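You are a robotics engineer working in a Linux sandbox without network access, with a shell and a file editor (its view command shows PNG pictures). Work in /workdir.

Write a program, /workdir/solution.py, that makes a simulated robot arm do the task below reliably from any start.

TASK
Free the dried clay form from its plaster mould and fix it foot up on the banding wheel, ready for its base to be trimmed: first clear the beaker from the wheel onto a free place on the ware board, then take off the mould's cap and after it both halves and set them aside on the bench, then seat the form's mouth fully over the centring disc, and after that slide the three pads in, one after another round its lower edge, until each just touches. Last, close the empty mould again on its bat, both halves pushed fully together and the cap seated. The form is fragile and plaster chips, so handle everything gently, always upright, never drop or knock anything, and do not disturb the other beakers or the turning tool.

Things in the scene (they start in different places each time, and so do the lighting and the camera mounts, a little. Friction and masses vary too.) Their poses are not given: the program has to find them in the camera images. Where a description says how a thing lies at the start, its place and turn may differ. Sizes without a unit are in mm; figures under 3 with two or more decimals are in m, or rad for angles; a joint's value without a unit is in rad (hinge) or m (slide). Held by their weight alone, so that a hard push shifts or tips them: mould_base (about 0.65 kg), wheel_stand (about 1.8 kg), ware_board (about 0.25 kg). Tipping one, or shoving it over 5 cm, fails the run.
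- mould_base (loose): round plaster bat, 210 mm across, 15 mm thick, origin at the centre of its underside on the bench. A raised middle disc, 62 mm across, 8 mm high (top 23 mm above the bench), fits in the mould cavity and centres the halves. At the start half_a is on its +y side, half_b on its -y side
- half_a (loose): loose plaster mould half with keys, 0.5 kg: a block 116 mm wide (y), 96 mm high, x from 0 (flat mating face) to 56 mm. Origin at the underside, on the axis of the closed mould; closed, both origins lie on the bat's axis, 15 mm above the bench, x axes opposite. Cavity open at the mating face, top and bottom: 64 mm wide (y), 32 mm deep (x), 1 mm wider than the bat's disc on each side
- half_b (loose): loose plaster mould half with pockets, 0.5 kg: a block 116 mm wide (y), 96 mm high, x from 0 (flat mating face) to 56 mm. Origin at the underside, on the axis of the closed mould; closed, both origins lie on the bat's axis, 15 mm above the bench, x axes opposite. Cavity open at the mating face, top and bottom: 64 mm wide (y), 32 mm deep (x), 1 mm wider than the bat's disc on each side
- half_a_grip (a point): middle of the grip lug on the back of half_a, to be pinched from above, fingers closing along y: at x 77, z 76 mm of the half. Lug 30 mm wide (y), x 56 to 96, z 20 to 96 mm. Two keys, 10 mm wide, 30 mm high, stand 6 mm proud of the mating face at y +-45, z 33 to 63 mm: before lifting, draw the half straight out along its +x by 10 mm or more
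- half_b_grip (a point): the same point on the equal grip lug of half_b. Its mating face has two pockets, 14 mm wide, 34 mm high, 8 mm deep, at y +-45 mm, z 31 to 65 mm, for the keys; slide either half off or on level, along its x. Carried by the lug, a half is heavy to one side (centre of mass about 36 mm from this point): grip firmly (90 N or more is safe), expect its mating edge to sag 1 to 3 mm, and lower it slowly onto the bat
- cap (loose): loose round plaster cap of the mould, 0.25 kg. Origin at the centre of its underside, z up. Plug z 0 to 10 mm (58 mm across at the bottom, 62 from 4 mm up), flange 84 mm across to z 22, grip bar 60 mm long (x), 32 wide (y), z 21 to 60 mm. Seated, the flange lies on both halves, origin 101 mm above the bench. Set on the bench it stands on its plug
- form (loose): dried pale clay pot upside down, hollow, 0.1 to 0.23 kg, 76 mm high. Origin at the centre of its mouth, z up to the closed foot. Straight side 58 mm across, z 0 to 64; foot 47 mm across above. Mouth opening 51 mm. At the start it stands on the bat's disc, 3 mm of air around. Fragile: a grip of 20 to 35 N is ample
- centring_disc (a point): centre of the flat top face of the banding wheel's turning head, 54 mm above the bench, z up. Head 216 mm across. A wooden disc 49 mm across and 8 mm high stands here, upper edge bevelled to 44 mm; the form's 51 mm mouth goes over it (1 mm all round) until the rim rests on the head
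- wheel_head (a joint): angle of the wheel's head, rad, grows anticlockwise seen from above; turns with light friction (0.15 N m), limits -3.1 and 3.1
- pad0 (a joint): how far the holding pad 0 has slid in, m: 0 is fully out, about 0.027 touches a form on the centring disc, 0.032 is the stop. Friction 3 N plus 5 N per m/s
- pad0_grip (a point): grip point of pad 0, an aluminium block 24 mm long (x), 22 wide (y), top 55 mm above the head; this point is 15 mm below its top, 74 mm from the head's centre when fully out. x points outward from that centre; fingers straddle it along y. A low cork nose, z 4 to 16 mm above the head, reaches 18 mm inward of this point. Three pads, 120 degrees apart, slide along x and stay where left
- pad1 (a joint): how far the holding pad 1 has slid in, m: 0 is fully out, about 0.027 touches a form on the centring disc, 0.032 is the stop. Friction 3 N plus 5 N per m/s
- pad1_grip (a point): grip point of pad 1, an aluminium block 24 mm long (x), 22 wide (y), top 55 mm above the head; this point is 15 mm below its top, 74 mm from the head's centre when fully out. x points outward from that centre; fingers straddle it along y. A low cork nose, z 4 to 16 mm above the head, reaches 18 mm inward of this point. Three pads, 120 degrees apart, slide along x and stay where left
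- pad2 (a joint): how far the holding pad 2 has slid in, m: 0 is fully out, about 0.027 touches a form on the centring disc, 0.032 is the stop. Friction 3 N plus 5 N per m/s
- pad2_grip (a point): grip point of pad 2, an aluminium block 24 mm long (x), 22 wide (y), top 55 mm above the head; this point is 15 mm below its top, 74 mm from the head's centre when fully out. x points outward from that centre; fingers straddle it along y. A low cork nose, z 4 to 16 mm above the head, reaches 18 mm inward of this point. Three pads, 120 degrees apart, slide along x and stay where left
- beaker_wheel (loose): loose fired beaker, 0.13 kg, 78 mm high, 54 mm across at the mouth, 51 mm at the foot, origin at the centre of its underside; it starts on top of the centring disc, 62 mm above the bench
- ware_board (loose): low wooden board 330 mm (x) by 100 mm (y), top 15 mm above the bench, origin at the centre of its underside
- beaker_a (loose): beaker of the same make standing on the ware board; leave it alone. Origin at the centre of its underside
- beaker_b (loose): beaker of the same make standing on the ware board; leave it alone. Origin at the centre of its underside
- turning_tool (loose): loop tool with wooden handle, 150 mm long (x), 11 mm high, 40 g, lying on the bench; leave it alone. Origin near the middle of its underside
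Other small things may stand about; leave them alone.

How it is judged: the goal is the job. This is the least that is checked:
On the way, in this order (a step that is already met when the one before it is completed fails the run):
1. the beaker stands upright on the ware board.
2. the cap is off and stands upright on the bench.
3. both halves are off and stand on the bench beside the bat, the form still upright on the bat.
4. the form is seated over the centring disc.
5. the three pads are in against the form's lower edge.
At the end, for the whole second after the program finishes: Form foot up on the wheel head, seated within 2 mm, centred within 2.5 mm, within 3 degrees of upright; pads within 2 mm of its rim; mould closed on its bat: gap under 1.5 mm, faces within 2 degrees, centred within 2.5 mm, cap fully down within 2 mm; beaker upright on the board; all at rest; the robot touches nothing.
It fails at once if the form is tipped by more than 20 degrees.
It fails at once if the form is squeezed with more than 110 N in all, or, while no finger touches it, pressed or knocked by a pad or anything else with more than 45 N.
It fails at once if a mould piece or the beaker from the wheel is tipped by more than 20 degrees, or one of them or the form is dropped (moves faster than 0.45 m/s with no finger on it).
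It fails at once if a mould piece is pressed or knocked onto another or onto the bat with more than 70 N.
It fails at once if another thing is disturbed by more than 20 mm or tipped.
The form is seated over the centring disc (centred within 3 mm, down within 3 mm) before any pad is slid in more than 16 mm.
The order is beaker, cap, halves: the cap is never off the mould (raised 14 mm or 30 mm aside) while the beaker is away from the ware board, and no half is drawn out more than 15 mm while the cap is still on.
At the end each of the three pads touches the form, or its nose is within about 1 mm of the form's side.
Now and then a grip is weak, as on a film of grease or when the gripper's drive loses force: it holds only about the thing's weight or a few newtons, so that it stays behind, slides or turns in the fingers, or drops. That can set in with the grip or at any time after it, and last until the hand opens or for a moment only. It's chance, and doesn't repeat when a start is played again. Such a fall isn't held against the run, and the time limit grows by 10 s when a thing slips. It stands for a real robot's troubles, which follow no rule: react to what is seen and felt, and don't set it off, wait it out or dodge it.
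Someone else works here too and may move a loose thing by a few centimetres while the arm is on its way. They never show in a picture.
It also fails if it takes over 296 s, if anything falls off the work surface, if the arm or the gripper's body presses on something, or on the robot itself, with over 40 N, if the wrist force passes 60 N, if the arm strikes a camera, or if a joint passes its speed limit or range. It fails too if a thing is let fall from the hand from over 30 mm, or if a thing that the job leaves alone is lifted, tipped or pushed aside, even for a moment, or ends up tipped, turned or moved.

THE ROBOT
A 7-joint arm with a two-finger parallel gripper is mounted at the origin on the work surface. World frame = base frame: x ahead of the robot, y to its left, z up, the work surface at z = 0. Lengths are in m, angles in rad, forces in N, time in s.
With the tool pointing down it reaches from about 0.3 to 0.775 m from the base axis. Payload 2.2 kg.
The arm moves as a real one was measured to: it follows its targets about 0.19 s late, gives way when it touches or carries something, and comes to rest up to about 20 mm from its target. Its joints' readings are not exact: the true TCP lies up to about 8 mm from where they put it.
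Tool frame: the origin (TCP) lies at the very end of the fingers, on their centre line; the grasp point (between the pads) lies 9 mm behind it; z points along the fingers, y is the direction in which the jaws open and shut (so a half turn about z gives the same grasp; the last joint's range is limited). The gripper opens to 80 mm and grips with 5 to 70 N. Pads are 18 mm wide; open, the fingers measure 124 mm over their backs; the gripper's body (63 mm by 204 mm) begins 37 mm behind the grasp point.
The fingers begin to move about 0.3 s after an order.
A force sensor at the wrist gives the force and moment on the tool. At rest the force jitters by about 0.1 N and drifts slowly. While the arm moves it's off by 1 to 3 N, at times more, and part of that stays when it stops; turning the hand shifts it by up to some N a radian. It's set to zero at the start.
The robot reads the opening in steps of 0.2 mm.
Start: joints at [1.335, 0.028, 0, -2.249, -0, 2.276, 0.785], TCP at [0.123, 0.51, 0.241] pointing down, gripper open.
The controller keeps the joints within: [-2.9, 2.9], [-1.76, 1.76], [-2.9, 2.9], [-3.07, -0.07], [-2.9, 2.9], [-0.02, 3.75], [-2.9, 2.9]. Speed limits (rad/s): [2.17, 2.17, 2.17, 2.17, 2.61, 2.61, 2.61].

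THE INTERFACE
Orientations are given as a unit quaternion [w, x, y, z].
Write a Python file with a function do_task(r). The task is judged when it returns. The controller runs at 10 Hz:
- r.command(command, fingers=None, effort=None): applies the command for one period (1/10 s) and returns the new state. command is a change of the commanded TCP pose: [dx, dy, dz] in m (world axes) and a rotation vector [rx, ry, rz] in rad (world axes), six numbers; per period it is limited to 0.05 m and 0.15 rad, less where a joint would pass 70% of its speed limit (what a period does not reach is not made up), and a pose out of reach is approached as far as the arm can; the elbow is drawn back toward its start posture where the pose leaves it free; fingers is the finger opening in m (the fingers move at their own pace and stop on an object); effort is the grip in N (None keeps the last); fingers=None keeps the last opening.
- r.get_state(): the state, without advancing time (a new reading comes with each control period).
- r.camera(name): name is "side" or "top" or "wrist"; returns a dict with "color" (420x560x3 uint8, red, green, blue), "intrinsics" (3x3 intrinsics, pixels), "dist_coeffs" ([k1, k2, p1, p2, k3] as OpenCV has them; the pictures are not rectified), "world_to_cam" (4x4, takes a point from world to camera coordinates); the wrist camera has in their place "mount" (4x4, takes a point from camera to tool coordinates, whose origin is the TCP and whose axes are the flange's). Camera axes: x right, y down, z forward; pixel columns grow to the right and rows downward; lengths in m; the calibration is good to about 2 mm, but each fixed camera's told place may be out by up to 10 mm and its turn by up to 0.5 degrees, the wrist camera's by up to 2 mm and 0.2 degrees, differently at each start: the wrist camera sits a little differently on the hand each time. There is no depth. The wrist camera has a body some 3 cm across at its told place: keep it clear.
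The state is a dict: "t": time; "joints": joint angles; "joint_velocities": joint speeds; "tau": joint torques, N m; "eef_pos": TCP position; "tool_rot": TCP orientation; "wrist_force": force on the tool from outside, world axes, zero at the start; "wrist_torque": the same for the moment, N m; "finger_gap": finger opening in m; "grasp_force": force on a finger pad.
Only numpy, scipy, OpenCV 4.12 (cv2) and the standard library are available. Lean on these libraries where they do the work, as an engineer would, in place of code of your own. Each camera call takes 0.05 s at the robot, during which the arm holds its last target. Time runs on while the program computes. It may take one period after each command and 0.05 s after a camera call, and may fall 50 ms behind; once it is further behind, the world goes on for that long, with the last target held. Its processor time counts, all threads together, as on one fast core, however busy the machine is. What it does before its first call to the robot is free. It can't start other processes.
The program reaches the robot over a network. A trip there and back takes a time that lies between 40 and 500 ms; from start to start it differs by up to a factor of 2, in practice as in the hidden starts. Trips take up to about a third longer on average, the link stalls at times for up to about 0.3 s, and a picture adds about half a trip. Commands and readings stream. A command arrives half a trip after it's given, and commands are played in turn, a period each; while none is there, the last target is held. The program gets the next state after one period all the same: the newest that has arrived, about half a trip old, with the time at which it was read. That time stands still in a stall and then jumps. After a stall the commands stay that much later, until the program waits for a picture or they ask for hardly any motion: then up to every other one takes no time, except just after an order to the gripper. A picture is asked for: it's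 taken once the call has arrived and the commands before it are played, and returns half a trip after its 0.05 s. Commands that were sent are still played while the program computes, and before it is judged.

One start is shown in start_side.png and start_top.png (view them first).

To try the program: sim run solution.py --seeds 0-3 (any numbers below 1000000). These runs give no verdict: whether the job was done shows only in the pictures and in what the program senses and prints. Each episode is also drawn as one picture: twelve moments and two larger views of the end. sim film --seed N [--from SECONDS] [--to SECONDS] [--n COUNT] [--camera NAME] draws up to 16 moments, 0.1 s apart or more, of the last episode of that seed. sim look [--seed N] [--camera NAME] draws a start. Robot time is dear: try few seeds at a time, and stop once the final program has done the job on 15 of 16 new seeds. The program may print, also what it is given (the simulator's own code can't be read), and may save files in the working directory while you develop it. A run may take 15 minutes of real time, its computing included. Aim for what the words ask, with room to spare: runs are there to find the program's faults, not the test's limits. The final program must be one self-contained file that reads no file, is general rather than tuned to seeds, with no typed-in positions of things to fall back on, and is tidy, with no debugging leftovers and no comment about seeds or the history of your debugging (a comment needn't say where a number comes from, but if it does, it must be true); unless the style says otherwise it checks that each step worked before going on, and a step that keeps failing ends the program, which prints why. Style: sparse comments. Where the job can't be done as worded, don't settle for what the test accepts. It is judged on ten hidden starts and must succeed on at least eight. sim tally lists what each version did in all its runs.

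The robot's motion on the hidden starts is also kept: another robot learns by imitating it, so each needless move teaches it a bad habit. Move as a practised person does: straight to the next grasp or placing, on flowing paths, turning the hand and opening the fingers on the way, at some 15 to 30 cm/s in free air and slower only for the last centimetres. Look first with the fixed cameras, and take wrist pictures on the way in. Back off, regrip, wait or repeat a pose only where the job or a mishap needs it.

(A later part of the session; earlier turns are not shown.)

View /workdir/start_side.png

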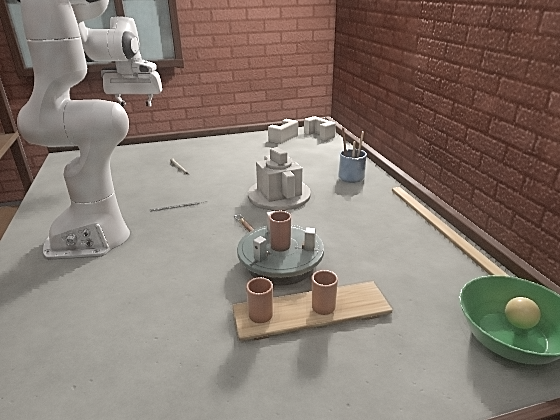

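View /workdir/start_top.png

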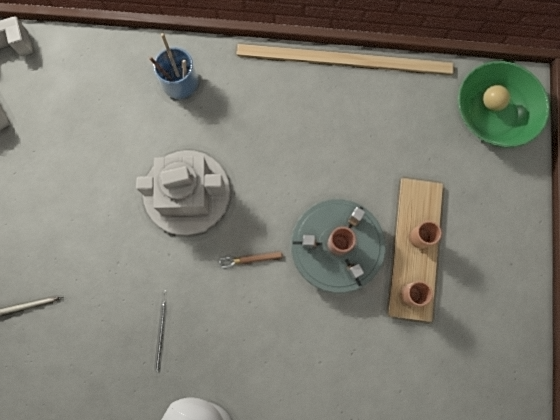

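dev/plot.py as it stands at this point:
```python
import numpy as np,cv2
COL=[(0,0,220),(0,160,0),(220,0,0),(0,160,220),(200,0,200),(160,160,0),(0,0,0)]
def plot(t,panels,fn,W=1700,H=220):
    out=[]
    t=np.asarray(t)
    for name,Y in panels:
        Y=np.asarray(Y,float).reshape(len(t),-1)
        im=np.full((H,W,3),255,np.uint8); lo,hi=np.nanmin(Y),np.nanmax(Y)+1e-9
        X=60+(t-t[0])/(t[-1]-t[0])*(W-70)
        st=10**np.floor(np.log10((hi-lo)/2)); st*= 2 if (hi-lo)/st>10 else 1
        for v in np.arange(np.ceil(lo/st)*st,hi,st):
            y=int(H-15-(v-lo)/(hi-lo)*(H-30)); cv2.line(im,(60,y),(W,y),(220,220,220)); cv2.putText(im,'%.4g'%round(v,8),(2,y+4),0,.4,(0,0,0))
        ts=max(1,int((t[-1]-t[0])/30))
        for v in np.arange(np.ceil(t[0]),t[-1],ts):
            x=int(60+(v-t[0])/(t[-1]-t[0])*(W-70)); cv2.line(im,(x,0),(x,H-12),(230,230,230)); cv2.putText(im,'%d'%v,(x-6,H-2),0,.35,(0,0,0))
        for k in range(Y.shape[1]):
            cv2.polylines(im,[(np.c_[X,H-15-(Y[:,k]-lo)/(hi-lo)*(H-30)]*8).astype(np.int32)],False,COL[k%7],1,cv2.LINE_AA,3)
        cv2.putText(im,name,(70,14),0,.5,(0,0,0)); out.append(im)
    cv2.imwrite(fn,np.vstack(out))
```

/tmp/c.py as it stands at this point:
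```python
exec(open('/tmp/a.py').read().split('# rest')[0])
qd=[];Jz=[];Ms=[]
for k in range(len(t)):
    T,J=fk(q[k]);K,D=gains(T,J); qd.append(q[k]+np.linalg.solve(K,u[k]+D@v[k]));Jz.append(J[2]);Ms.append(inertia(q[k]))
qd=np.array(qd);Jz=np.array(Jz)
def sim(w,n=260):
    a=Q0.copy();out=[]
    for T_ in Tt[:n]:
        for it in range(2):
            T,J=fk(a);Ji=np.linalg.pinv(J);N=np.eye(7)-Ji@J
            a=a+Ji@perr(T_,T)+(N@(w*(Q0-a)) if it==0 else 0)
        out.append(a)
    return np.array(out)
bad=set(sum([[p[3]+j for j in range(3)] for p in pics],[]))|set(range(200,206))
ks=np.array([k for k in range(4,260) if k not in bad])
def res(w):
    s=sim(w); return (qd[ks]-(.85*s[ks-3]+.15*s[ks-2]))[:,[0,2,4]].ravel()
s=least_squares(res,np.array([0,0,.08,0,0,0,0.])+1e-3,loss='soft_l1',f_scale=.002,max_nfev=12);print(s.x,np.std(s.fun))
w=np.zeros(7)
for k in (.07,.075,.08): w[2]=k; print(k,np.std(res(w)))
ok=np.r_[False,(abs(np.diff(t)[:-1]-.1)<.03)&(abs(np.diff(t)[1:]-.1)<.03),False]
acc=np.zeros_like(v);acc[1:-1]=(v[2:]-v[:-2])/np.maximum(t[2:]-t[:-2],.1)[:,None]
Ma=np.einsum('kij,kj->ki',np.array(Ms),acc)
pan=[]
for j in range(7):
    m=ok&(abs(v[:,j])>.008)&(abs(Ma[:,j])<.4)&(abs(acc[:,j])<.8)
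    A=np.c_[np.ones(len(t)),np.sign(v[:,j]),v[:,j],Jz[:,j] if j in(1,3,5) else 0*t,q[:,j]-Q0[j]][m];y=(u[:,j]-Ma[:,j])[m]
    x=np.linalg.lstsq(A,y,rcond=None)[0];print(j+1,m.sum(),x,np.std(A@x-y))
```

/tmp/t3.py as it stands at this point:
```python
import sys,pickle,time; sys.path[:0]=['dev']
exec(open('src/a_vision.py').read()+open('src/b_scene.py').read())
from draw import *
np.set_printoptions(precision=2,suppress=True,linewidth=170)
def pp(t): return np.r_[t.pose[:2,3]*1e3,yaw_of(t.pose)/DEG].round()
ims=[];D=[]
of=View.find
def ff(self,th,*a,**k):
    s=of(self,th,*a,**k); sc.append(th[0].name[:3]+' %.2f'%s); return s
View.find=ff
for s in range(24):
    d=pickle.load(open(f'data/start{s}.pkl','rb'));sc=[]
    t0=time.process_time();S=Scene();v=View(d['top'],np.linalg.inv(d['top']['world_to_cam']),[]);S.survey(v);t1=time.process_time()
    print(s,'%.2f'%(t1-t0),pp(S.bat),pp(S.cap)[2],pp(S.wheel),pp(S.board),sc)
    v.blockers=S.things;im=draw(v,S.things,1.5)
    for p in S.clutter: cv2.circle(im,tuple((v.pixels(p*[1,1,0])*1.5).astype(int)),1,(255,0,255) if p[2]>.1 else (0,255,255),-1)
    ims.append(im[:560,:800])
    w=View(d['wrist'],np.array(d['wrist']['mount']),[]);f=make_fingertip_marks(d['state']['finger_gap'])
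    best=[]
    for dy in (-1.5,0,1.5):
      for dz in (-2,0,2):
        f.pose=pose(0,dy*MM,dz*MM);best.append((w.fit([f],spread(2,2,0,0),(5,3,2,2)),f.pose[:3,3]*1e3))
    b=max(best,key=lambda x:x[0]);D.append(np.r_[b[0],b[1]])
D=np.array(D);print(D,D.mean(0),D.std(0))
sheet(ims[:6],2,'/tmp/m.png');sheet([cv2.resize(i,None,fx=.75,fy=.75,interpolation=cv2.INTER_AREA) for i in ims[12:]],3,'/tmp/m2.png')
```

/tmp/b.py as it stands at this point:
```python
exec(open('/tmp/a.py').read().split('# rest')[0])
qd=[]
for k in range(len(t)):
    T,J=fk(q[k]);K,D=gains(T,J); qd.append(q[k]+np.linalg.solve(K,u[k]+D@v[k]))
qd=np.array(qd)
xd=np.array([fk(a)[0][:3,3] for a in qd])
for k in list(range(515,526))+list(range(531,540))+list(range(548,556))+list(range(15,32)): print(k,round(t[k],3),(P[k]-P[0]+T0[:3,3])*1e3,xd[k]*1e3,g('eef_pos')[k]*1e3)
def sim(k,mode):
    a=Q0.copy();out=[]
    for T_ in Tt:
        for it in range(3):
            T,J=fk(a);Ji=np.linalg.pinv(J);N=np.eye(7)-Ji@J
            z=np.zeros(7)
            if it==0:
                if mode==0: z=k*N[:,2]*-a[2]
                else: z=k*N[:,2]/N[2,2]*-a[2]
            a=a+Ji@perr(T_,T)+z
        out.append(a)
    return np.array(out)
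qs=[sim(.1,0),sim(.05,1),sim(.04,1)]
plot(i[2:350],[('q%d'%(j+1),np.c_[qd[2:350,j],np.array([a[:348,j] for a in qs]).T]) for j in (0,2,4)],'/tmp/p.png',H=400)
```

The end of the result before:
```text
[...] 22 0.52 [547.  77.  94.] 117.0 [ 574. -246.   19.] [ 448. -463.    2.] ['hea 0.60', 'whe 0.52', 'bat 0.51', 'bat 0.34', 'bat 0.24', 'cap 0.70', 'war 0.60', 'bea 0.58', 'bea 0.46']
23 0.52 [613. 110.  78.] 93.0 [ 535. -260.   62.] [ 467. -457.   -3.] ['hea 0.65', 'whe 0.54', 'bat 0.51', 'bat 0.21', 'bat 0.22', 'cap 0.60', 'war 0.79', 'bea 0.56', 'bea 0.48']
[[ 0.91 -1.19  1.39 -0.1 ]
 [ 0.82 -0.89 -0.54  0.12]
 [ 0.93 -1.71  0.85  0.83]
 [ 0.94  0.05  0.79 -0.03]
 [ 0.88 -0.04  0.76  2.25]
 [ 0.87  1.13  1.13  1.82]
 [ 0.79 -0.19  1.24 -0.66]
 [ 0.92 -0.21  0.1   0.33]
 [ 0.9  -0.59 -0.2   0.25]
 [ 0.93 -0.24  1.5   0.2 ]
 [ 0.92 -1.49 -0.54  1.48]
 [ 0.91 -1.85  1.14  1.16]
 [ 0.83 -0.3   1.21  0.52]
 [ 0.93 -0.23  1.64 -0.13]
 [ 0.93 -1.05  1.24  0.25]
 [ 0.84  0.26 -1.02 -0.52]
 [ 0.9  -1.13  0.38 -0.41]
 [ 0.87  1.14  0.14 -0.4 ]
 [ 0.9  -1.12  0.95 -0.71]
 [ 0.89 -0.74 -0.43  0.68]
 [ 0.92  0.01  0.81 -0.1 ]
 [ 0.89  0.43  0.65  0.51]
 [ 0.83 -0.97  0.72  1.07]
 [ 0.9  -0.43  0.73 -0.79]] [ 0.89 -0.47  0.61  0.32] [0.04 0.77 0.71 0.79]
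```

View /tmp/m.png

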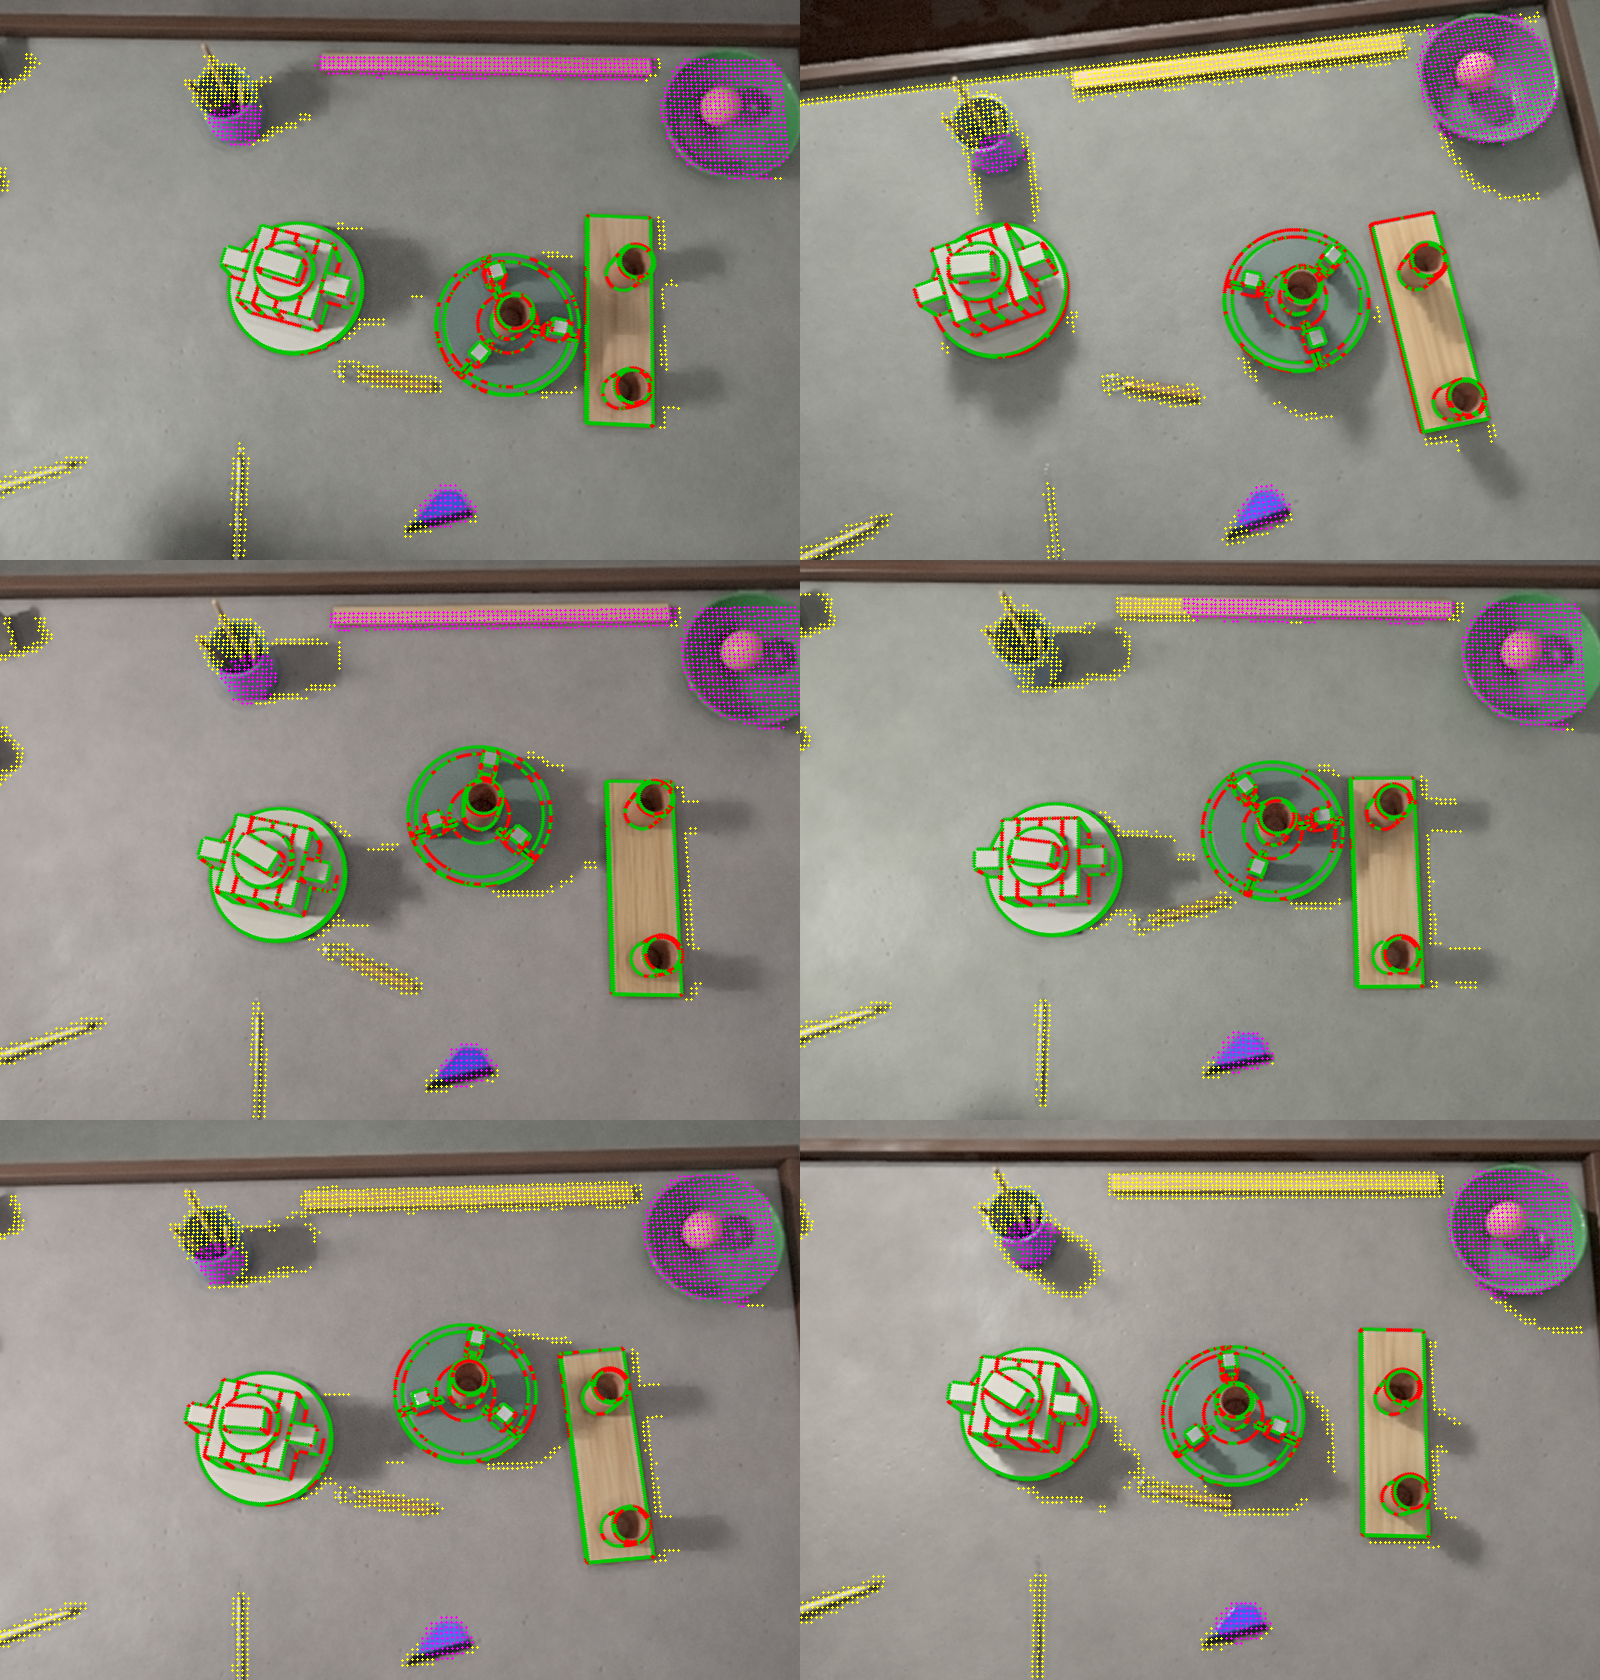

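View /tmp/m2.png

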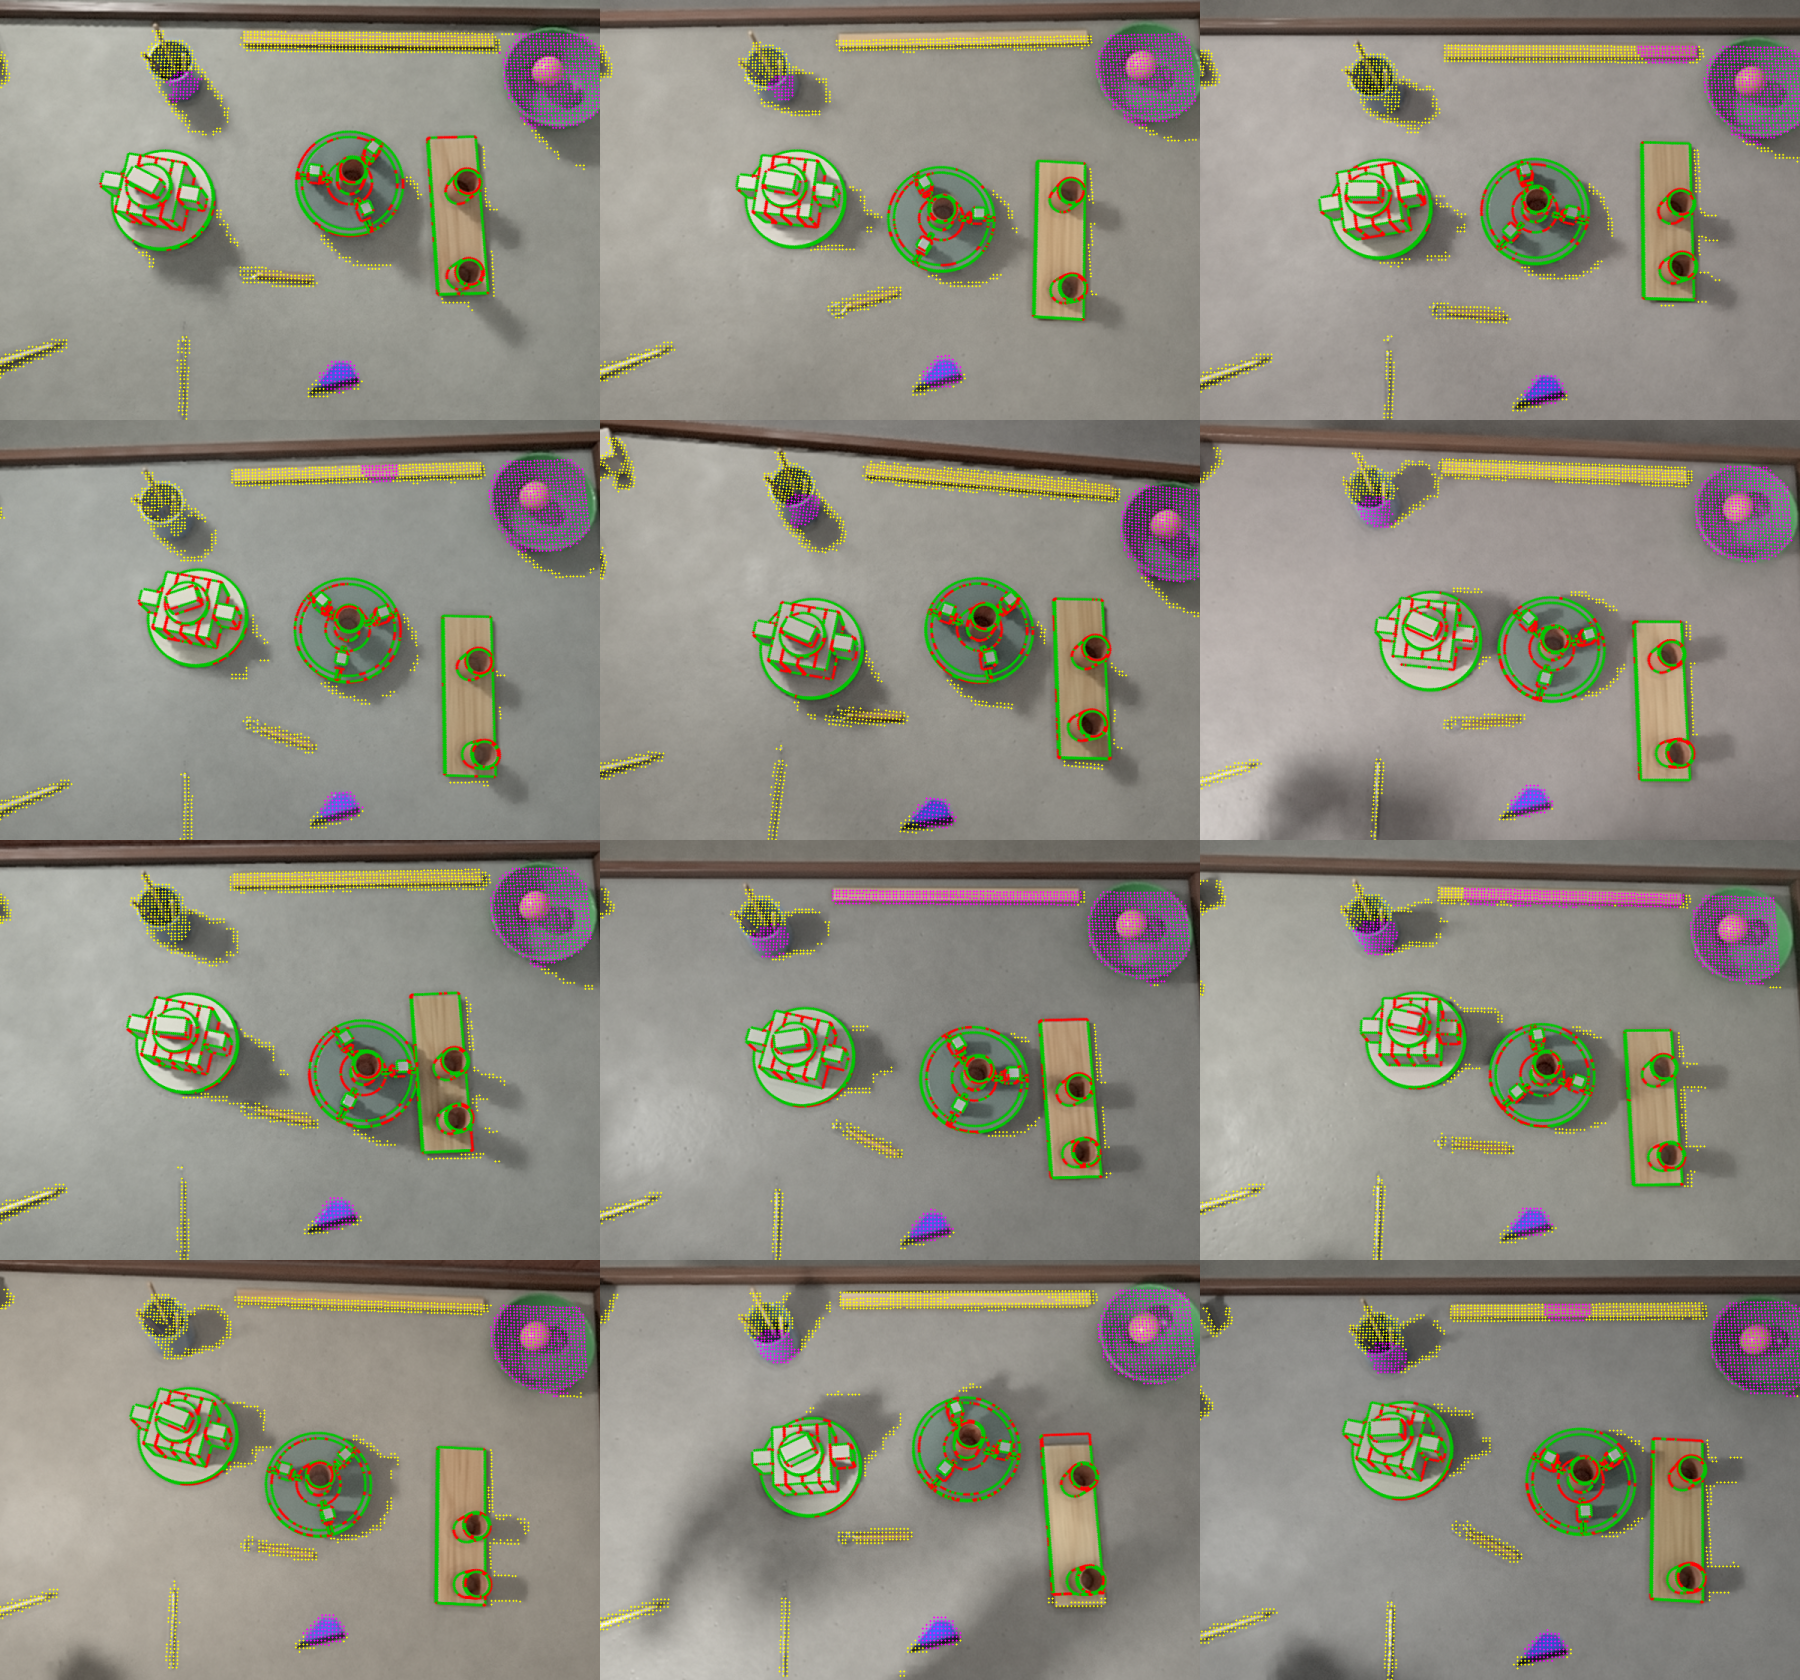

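```bash
cd /workdir; cat > src/c_arm.py <<'E'


# ---------------------------------------------------------------- the arm

DT = 0.1
FLIP = np.diag([1.0, -1.0, -1.0, 1.0])  # tool frame <-> hand frame, whose z points up
START = np.array([1.335, 0.028, 0, -2.249, 0, 2.276, 0.785])
LINKS = [(0, 0.333, 0), (0, 0, -1), (0, 0.316, 1), (0.0825, 0, 1), (-0.0825, 0.384, -1), (0, 0, 1), (0.088, 0, 1)]
TOOL_LENGTH = 0.1122
HAND = pose(z=0.107 + TOOL_LENGTH, yaw=-np.pi / 4) @ FLIP
MASSES = np.array([4.97, 0.65, 3.23, 3.59, 1.23, 1.67, 1.8])
CENTRES = np.array([[4, 2, -48], [-3, -29, 3], [28, 39, -67], [-53, 104, 27], [-12, 41, -38], [60, -14, -11],
                    [0, 0, 105]]) * MM

# Impedance, joint friction and unbalanced load, fitted to the arm's measured motion.
JOINT_SPRING, JOINT_DAMPER = np.array([40, 30, 50, 25, 35, 25, 10.0]), np.array([4, 6, 5, 5, 3, 2, 1.0])
FLANGE_SPRING, FLANGE_DAMPER = np.repeat([400.0, 15.0], 3), np.repeat([37.0, 2.0], 3)
FRICTION = np.array([0.72, 1.24, 0.73, 0.93, 0.68, 0.82, 0.44])
BIAS = np.array([-0.15, 0.0, -0.07, -0.5, 0.05, -0.15, 0.0])
OWN_WEIGHT = 3.2
ELBOW_RETURN = 0.08


def kinematics(q):
    """Hand pose, its Jacobian and the mass matrix."""
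    T, frames = np.eye(4), []
    for (a, d, quarter), angle in zip(LINKS, q):
        c, s = 1 - abs(quarter), quarter
        T = T @ np.array([[1, 0, 0, a], [0, c, -s, 0], [0, s, c, 0], [0, 0, 0, 1]]) @ pose(z=d, yaw=angle)
        frames.append(T)
    frames, hand = np.array(frames), T @ HAND
    axes, origins = frames[:, :3, 2], frames[:, :3, 3]
    centres = origins + np.einsum("kij,kj->ki", frames[:, :3, :3], CENTRES)
    sweep = np.cross(axes, centres[:, None] - origins) * np.tri(7)[..., None]
    mass = np.einsum("k,kia,kja->ij", MASSES, sweep, sweep) + 0.1 * np.eye(7)
    return hand, np.hstack([np.cross(axes, hand[:3, 3] - origins), axes]).T, mass


def as_pose(point):
    """Pose of a path point: x, y, z, tilt about x and y, yaw."""
    return moved(pose(*point[:3], point[5]), [0, 0, 0, point[3], point[4], 0])


def as_point(T, near_yaw):
    yaw = near_yaw + wrap(yaw_of(T) - near_yaw)
    return np.r_[T[:3, 3], twist_to(T, pose(yaw=yaw))[3:5], yaw]


METRIC = np.array([1, 1, 1, 0.2, 0.2, 0.2])


def timed_path(start, legs, acceleration=0.6):
    """Path points, one a period, through legs of (end point, speed, rounding of the corner there)."""
    corners = [start]
    legs = [leg for leg in legs if np.linalg.norm((leg[0] - corners[-1]) * METRIC) > 1e-4
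            and not corners.append(leg[0])]
    if not legs:
        return start[None]
    lengths = np.linalg.norm(np.diff(corners, axis=0) * METRIC, axis=1)
    points, limits = [start[None]], [[0.0]]
    for k, (end, speed, rounding) in enumerate(legs):
        last = k == len(legs) - 1
        cut = 0.0 if last else min(max(rounding, MM), 0.49 * lengths[k], 0.49 * lengths[k + 1])
        entry = end + (corners[k] - end) * cut / lengths[k]
        points.append(np.linspace(points[-1][-1], entry, int(lengths[k] / MM) + 3)[1:])
        limits.append(np.full(len(points[-1]), speed))
        if not last:
            leave = end + (corners[k + 2] - end) * cut / lengths[k + 1]
            u = np.linspace(0, 1, int(cut / MM) + 4)[1:, None]
            bend = np.linalg.norm((entry + leave - 2 * end) * METRIC) / cut
            points.append((1 - u) ** 2 * entry + 2 * u * (1 - u) * end + u ** 2 * leave)
            limits.append(np.minimum(np.interp(u[:, 0], (0, 1), (speed, legs[k + 1][1])),
                                     np.sqrt(1.3 * acceleration * cut / (bend + 1e-6))))
    points, squared = np.vstack(points), np.concatenate(limits) ** 2
    steps = np.linalg.norm(np.diff(points, axis=0) * METRIC, axis=1)
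    way = np.r_[0, np.cumsum(steps)]
    squared[-1], gain = 0.0, 2 * acceleration * way
    squared = np.minimum(np.minimum.accumulate(squared - gain) + gain,
                         np.minimum.accumulate((squared + gain)[::-1])[::-1] - gain)
    speeds = np.sqrt(np.maximum(squared, 0))
    times = np.r_[0, np.cumsum(2 * steps / (speeds[1:] + speeds[:-1]))]
    count = int(np.ceil(times[-1] / DT))
    progress = np.interp(np.arange(0, count + 2) * times[-1] / count, times, way)
    progress = convolve1d(progress, [0.25, 0.5, 0.25], mode="nearest")
    return np.column_stack([np.interp(progress, way, column) for column in points.T])


class Arm:
    """Leads the hand along paths, cancelling lag, load and joint friction with a model of the arm."""

    def __init__(self, robot):
        self.robot, self.state = robot, robot.get_state()
        self.q, self.q_target = np.array(self.state["joints"]), START.copy()
        self.target = kinematics(START)[0]
        self.point = as_point(self.pose, START[0])
        self.drag, self.trim, self.wrench = np.zeros(7), np.zeros(6), np.zeros(6)
        self.weight, self.lever, self.pushing = 0.0, np.zeros(3), np.zeros(3)
        self.blocked = np.zeros((0, 6))  # directions in which contact, not the trim, places the hand
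        self.history = deque([(self.point, self.trim)] * 8, maxlen=8)
        self.forces = deque([self.force] * 12, maxlen=12)
        self.fingers, self.effort = None, None

    @property
    def pose(self):
        T = pose(*self.state["eef_pos"])
        T[:3, :3] = Rotation.from_quat(self.state["tool_rot"], scalar_first=True).as_matrix()
        return T @ FLIP

    @property
    def force(self):
        return np.array(self.state["wrist_force"])

    @property
    def gap(self):
        return self.state["finger_gap"]

    def usual_force(self):
        return np.median(list(self.forces)[:-3], axis=0)

    def step(self, point, ahead):
        aim = as_pose(point + self.trim)
        hand, J, mass = kinematics(self.q)
        inverse, null = np.linalg.pinv(J), np.linalg.svd(J)[2][6]
        flange = J.copy()
        flange[:3] += np.cross(J[3:].T, hand[:3, 2] * TOOL_LENGTH).T
        yielding = np.linalg.inv(np.diag(JOINT_SPRING) + flange.T * FLANGE_SPRING @ flange)
        damper = np.diag(JOINT_DAMPER) + flange.T * FLANGE_DAMPER @ flange
        carried = self.weight * UP
        self.wrench += 0.5 * (np.r_[carried + self.pushing, np.cross(hand[:3, :3] @ self.lever, carried)] - self.wrench)
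        now = inverse @ twist_to(aim, hand) / DT
        change = inverse @ (ahead - 2 * point + self.point) / DT
        load = BIAS + J[2] * OWN_WEIGHT + J.T @ self.wrench + mass @ change / DT

        def respond(elbow_speed):
            speed = now + change / 2 + elbow_speed * null
            drag = np.clip(self.drag + speed * DT / 4e-4, -1, 1)
            return yielding @ (load + damper @ speed + FRICTION * drag), drag

        # The elbow cannot be commanded: it goes as fast as the robot's own pull on it allows.
        pull = null @ (self.q_target - self.q) - ELBOW_RETURN * null[2] * self.q_target[2]
        elbow_speed = brentq(lambda s: null @ respond(s)[0] + s * DT - pull, -20, 20, xtol=1e-5)
        lead, self.drag = respond(elbow_speed)
        self.q = self.q + (now + elbow_speed * null) * DT
        self.q += inverse @ twist_to(aim, kinematics(self.q)[0])
        self.q_target = self.q + lead
        command = twist_to(kinematics(self.q_target)[0], self.target)
        command /= max(1.0, np.linalg.norm(command[:3]) / 0.049, np.linalg.norm(command[3:]) / 0.149)
        self.target, self.point = moved(self.target, command), point
        self.history.append((point, self.trim))
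        before, self.state = self.state["t"], self.robot.command(command, fingers=self.fingers, effort=self.effort)
        if self.state["t"] > before + DT / 3:
            self.forces.append(self.force)
            self.retrim()

    def retrim(self):
        """Learn from how far the hand is off the recent path; lag along the path does not count."""
        points = np.array([point for point, _ in self.history])[1:-2]
        offsets, legs = as_point(self.pose, self.point[5]) - points[:-1], np.diff(points, axis=0)
        shares = (offsets * legs) @ METRIC ** 2 / (legs ** 2 @ METRIC ** 2 + 1e-9)
        errors = offsets - np.clip(shares, 0, 1)[:, None] * legs
        error = errors[np.argmin(errors ** 2 @ METRIC ** 2)]
        speed = np.linalg.norm(legs[-1] * METRIC) / DT
        change = (self.history[-4][1] - self.trim - error) * 0.35 / (1 + (speed / 0.08) ** 2)
        change -= self.blocked.T @ (self.blocked @ change)
        self.trim = np.clip(self.trim + change, -0.008 / METRIC, 0.008 / METRIC)

    def follow(self, legs, stop=None, near_end=None):
        """Run through the legs; True if `stop` ended the move. `near_end` is called just before the end."""
        path = timed_path(self.point, legs)
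        for k, point in enumerate(path):
            if near_end and k == max(len(path) - 3, 0):
                near_end()
            self.step(point, path[min(k + 1, len(path) - 1)])
            if stop and stop():
                return True
        return False

    def hold(self, periods=1):
        for _ in range(periods):
            self.step(self.point, self.point)

    def rest_here(self, weight=0.0):
        """Stop pressing on whatever the hand has met and take its present pose as the path's."""
        self.point = as_point(self.pose, self.point[5])
        for _ in range(2):
            hand, J, _ = kinematics(self.q)
            self.q = self.q + np.linalg.pinv(J) @ twist_to(as_pose(self.point + self.trim), hand)
        self.drag, self.weight, self.pushing = np.zeros(7), weight, np.zeros(3)
        self.history.extend([(self.point, self.trim)] * 8)
E
cat > dev/fake.py <<'E'
import numpy as np, kin
from scipy.spatial.transform import Rotation as Ro
class Fake:
    def __init__(s,seed,delay=2.85):
        g=np.random.default_rng(seed)
        s.f=np.array([0.75,1.28,0.77,0.96,0.71,0.85,0.46])*(1+.06*g.standard_normal(7)); s.b=np.array([-0.15,0,-0.07,-0.5,0.05,-0.15,0])+.12*g.standard_normal(7)*s.f
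        s.q=kin.Q0.copy();s.qd=kin.Q0.copy();s.v=np.zeros(7);s.X=kin.fk(s.q)[0];s.t=0;s.hist=[s.snap()]*100;s.lag=int(delay*20);s.true=[]
    def snap(s):
        T=kin.fk(s.q)[0]
        return dict(t=s.t,joints=s.q.copy(),eef_pos=T[:3,3],tool_rot=Ro.from_matrix(T[:3,:3]).as_quat(scalar_first=True),wrist_force=np.zeros(3),finger_gap=.08)
    def get_state(s): return s.hist[-1-s.lag]
    def command(s,c,fingers=None,effort=None):
        s.X[:3,3]+=c[:3]; s.X[:3,:3]=Ro.from_rotvec(c[3:]).as_matrix()@s.X[:3,:3]
        a=s.qd.copy()
        for it in range(3):
            T,J=kin.fk(a);Ji=np.linalg.pinv(J);a=a+Ji@kin.perr(s.X,T)+(-.08*(np.eye(7)-Ji@J)[:,2]*a[2] if it==0 else 0)
        T,J=kin.fk(s.q);K,D=kin.gains(T,J);M=kin.inertia(s.q);h=.005;A=M/h+D
        for i in range(20):
            qd=s.qd+(a-s.qd)*(i+1)/20
            rhs=K@(qd-s.q)-s.b-J[2]*3.2+M@s.v/h;v=s.v
            for it in range(12):
                for j in range(7):
                    r=rhs[j]-A[j]@v+A[j,j]*v[j]; v[j]=np.sign(r)*max(abs(r)-s.f[j],0)/A[j,j]
            s.q=s.q+v*h;s.t+=h
            s.hist.append(s.snap() if (19-i-s.lag)%20==0 or i==19 else None)
        s.qd=a;s.true.append(s.hist[-1]);return s.get_state()
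E
cat > /tmp/t4.py <<'E'
import sys,time; sys.path[:0]=['dev']
exec(open('src/a_vision.py').read()+open('src/b_scene.py').read()+open('src/c_arm.py').read())
from fake import Fake
from plot import plot
r=Fake(int(sys.argv[1]));arm=Arm(r);L=[]
st=arm.step
def step(p,a):
    st(p,a);keep=arm.state;arm.state=r.true[-1];L.append((p,as_point(arm.pose,p[5]),arm.trim,as_point(arm.target,p[5])));arm.state=keep
arm.step=step
P=lambda x,y,z,w:np.array([x,y,z,0,0,w])
arm.follow([(P(.52,-.26,.2,0),.3,0)]);arm.hold(3)
arm.follow([(P(.522,-.257,.14,0),.15,.01),(P(.522,-.257,.115,0),.05,0)]);arm.hold(8)
arm.follow([(P(.522,-.257,.19,0),.15,.03),(P(.5,-.45,.19,0),.28,.03),(P(.5,-.45,.12,0),.2,0)]);arm.hold(3)
arm.follow([(P(.502,-.452,.085,0),.08,.01),(P(.502,-.452,.06,0),.015,0)]);arm.hold(8)
arm.follow([(P(.502,-.452,.14,0),.2,.03),(P(.55,.1,.2,1.5),.28,0)]);arm.hold(3)
arm.follow([(P(.552,.102,.17,1.5),.08,.01),(P(.552,.102,.15,1.5),.015,0)]);arm.hold(3)
arm.follow([(P(.552,.122,.15,1.5),.015,0)]);arm.hold(30)
p,m,tr,tg=map(np.array,zip(*L));t=np.arange(len(p))*.1
plot(t,[('speed',np.c_[np.linalg.norm(np.gradient(p[:,:3],axis=0),axis=1)*10,np.linalg.norm(np.gradient(m[:,:3],axis=0),axis=1)*10]),('err',np.clip((m-p)[:,:3]*1e3,-4,4)),('rot',np.clip((m-p)[:,3:]/DEG,-1,1)),('trim',tr*METRIC*1e3),('lead',(tg-p)[:,:3]*1e3)],'/tmp/p.png',H=260)
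E
python3 /tmp/t4.py 1
```

View /tmp/p.png

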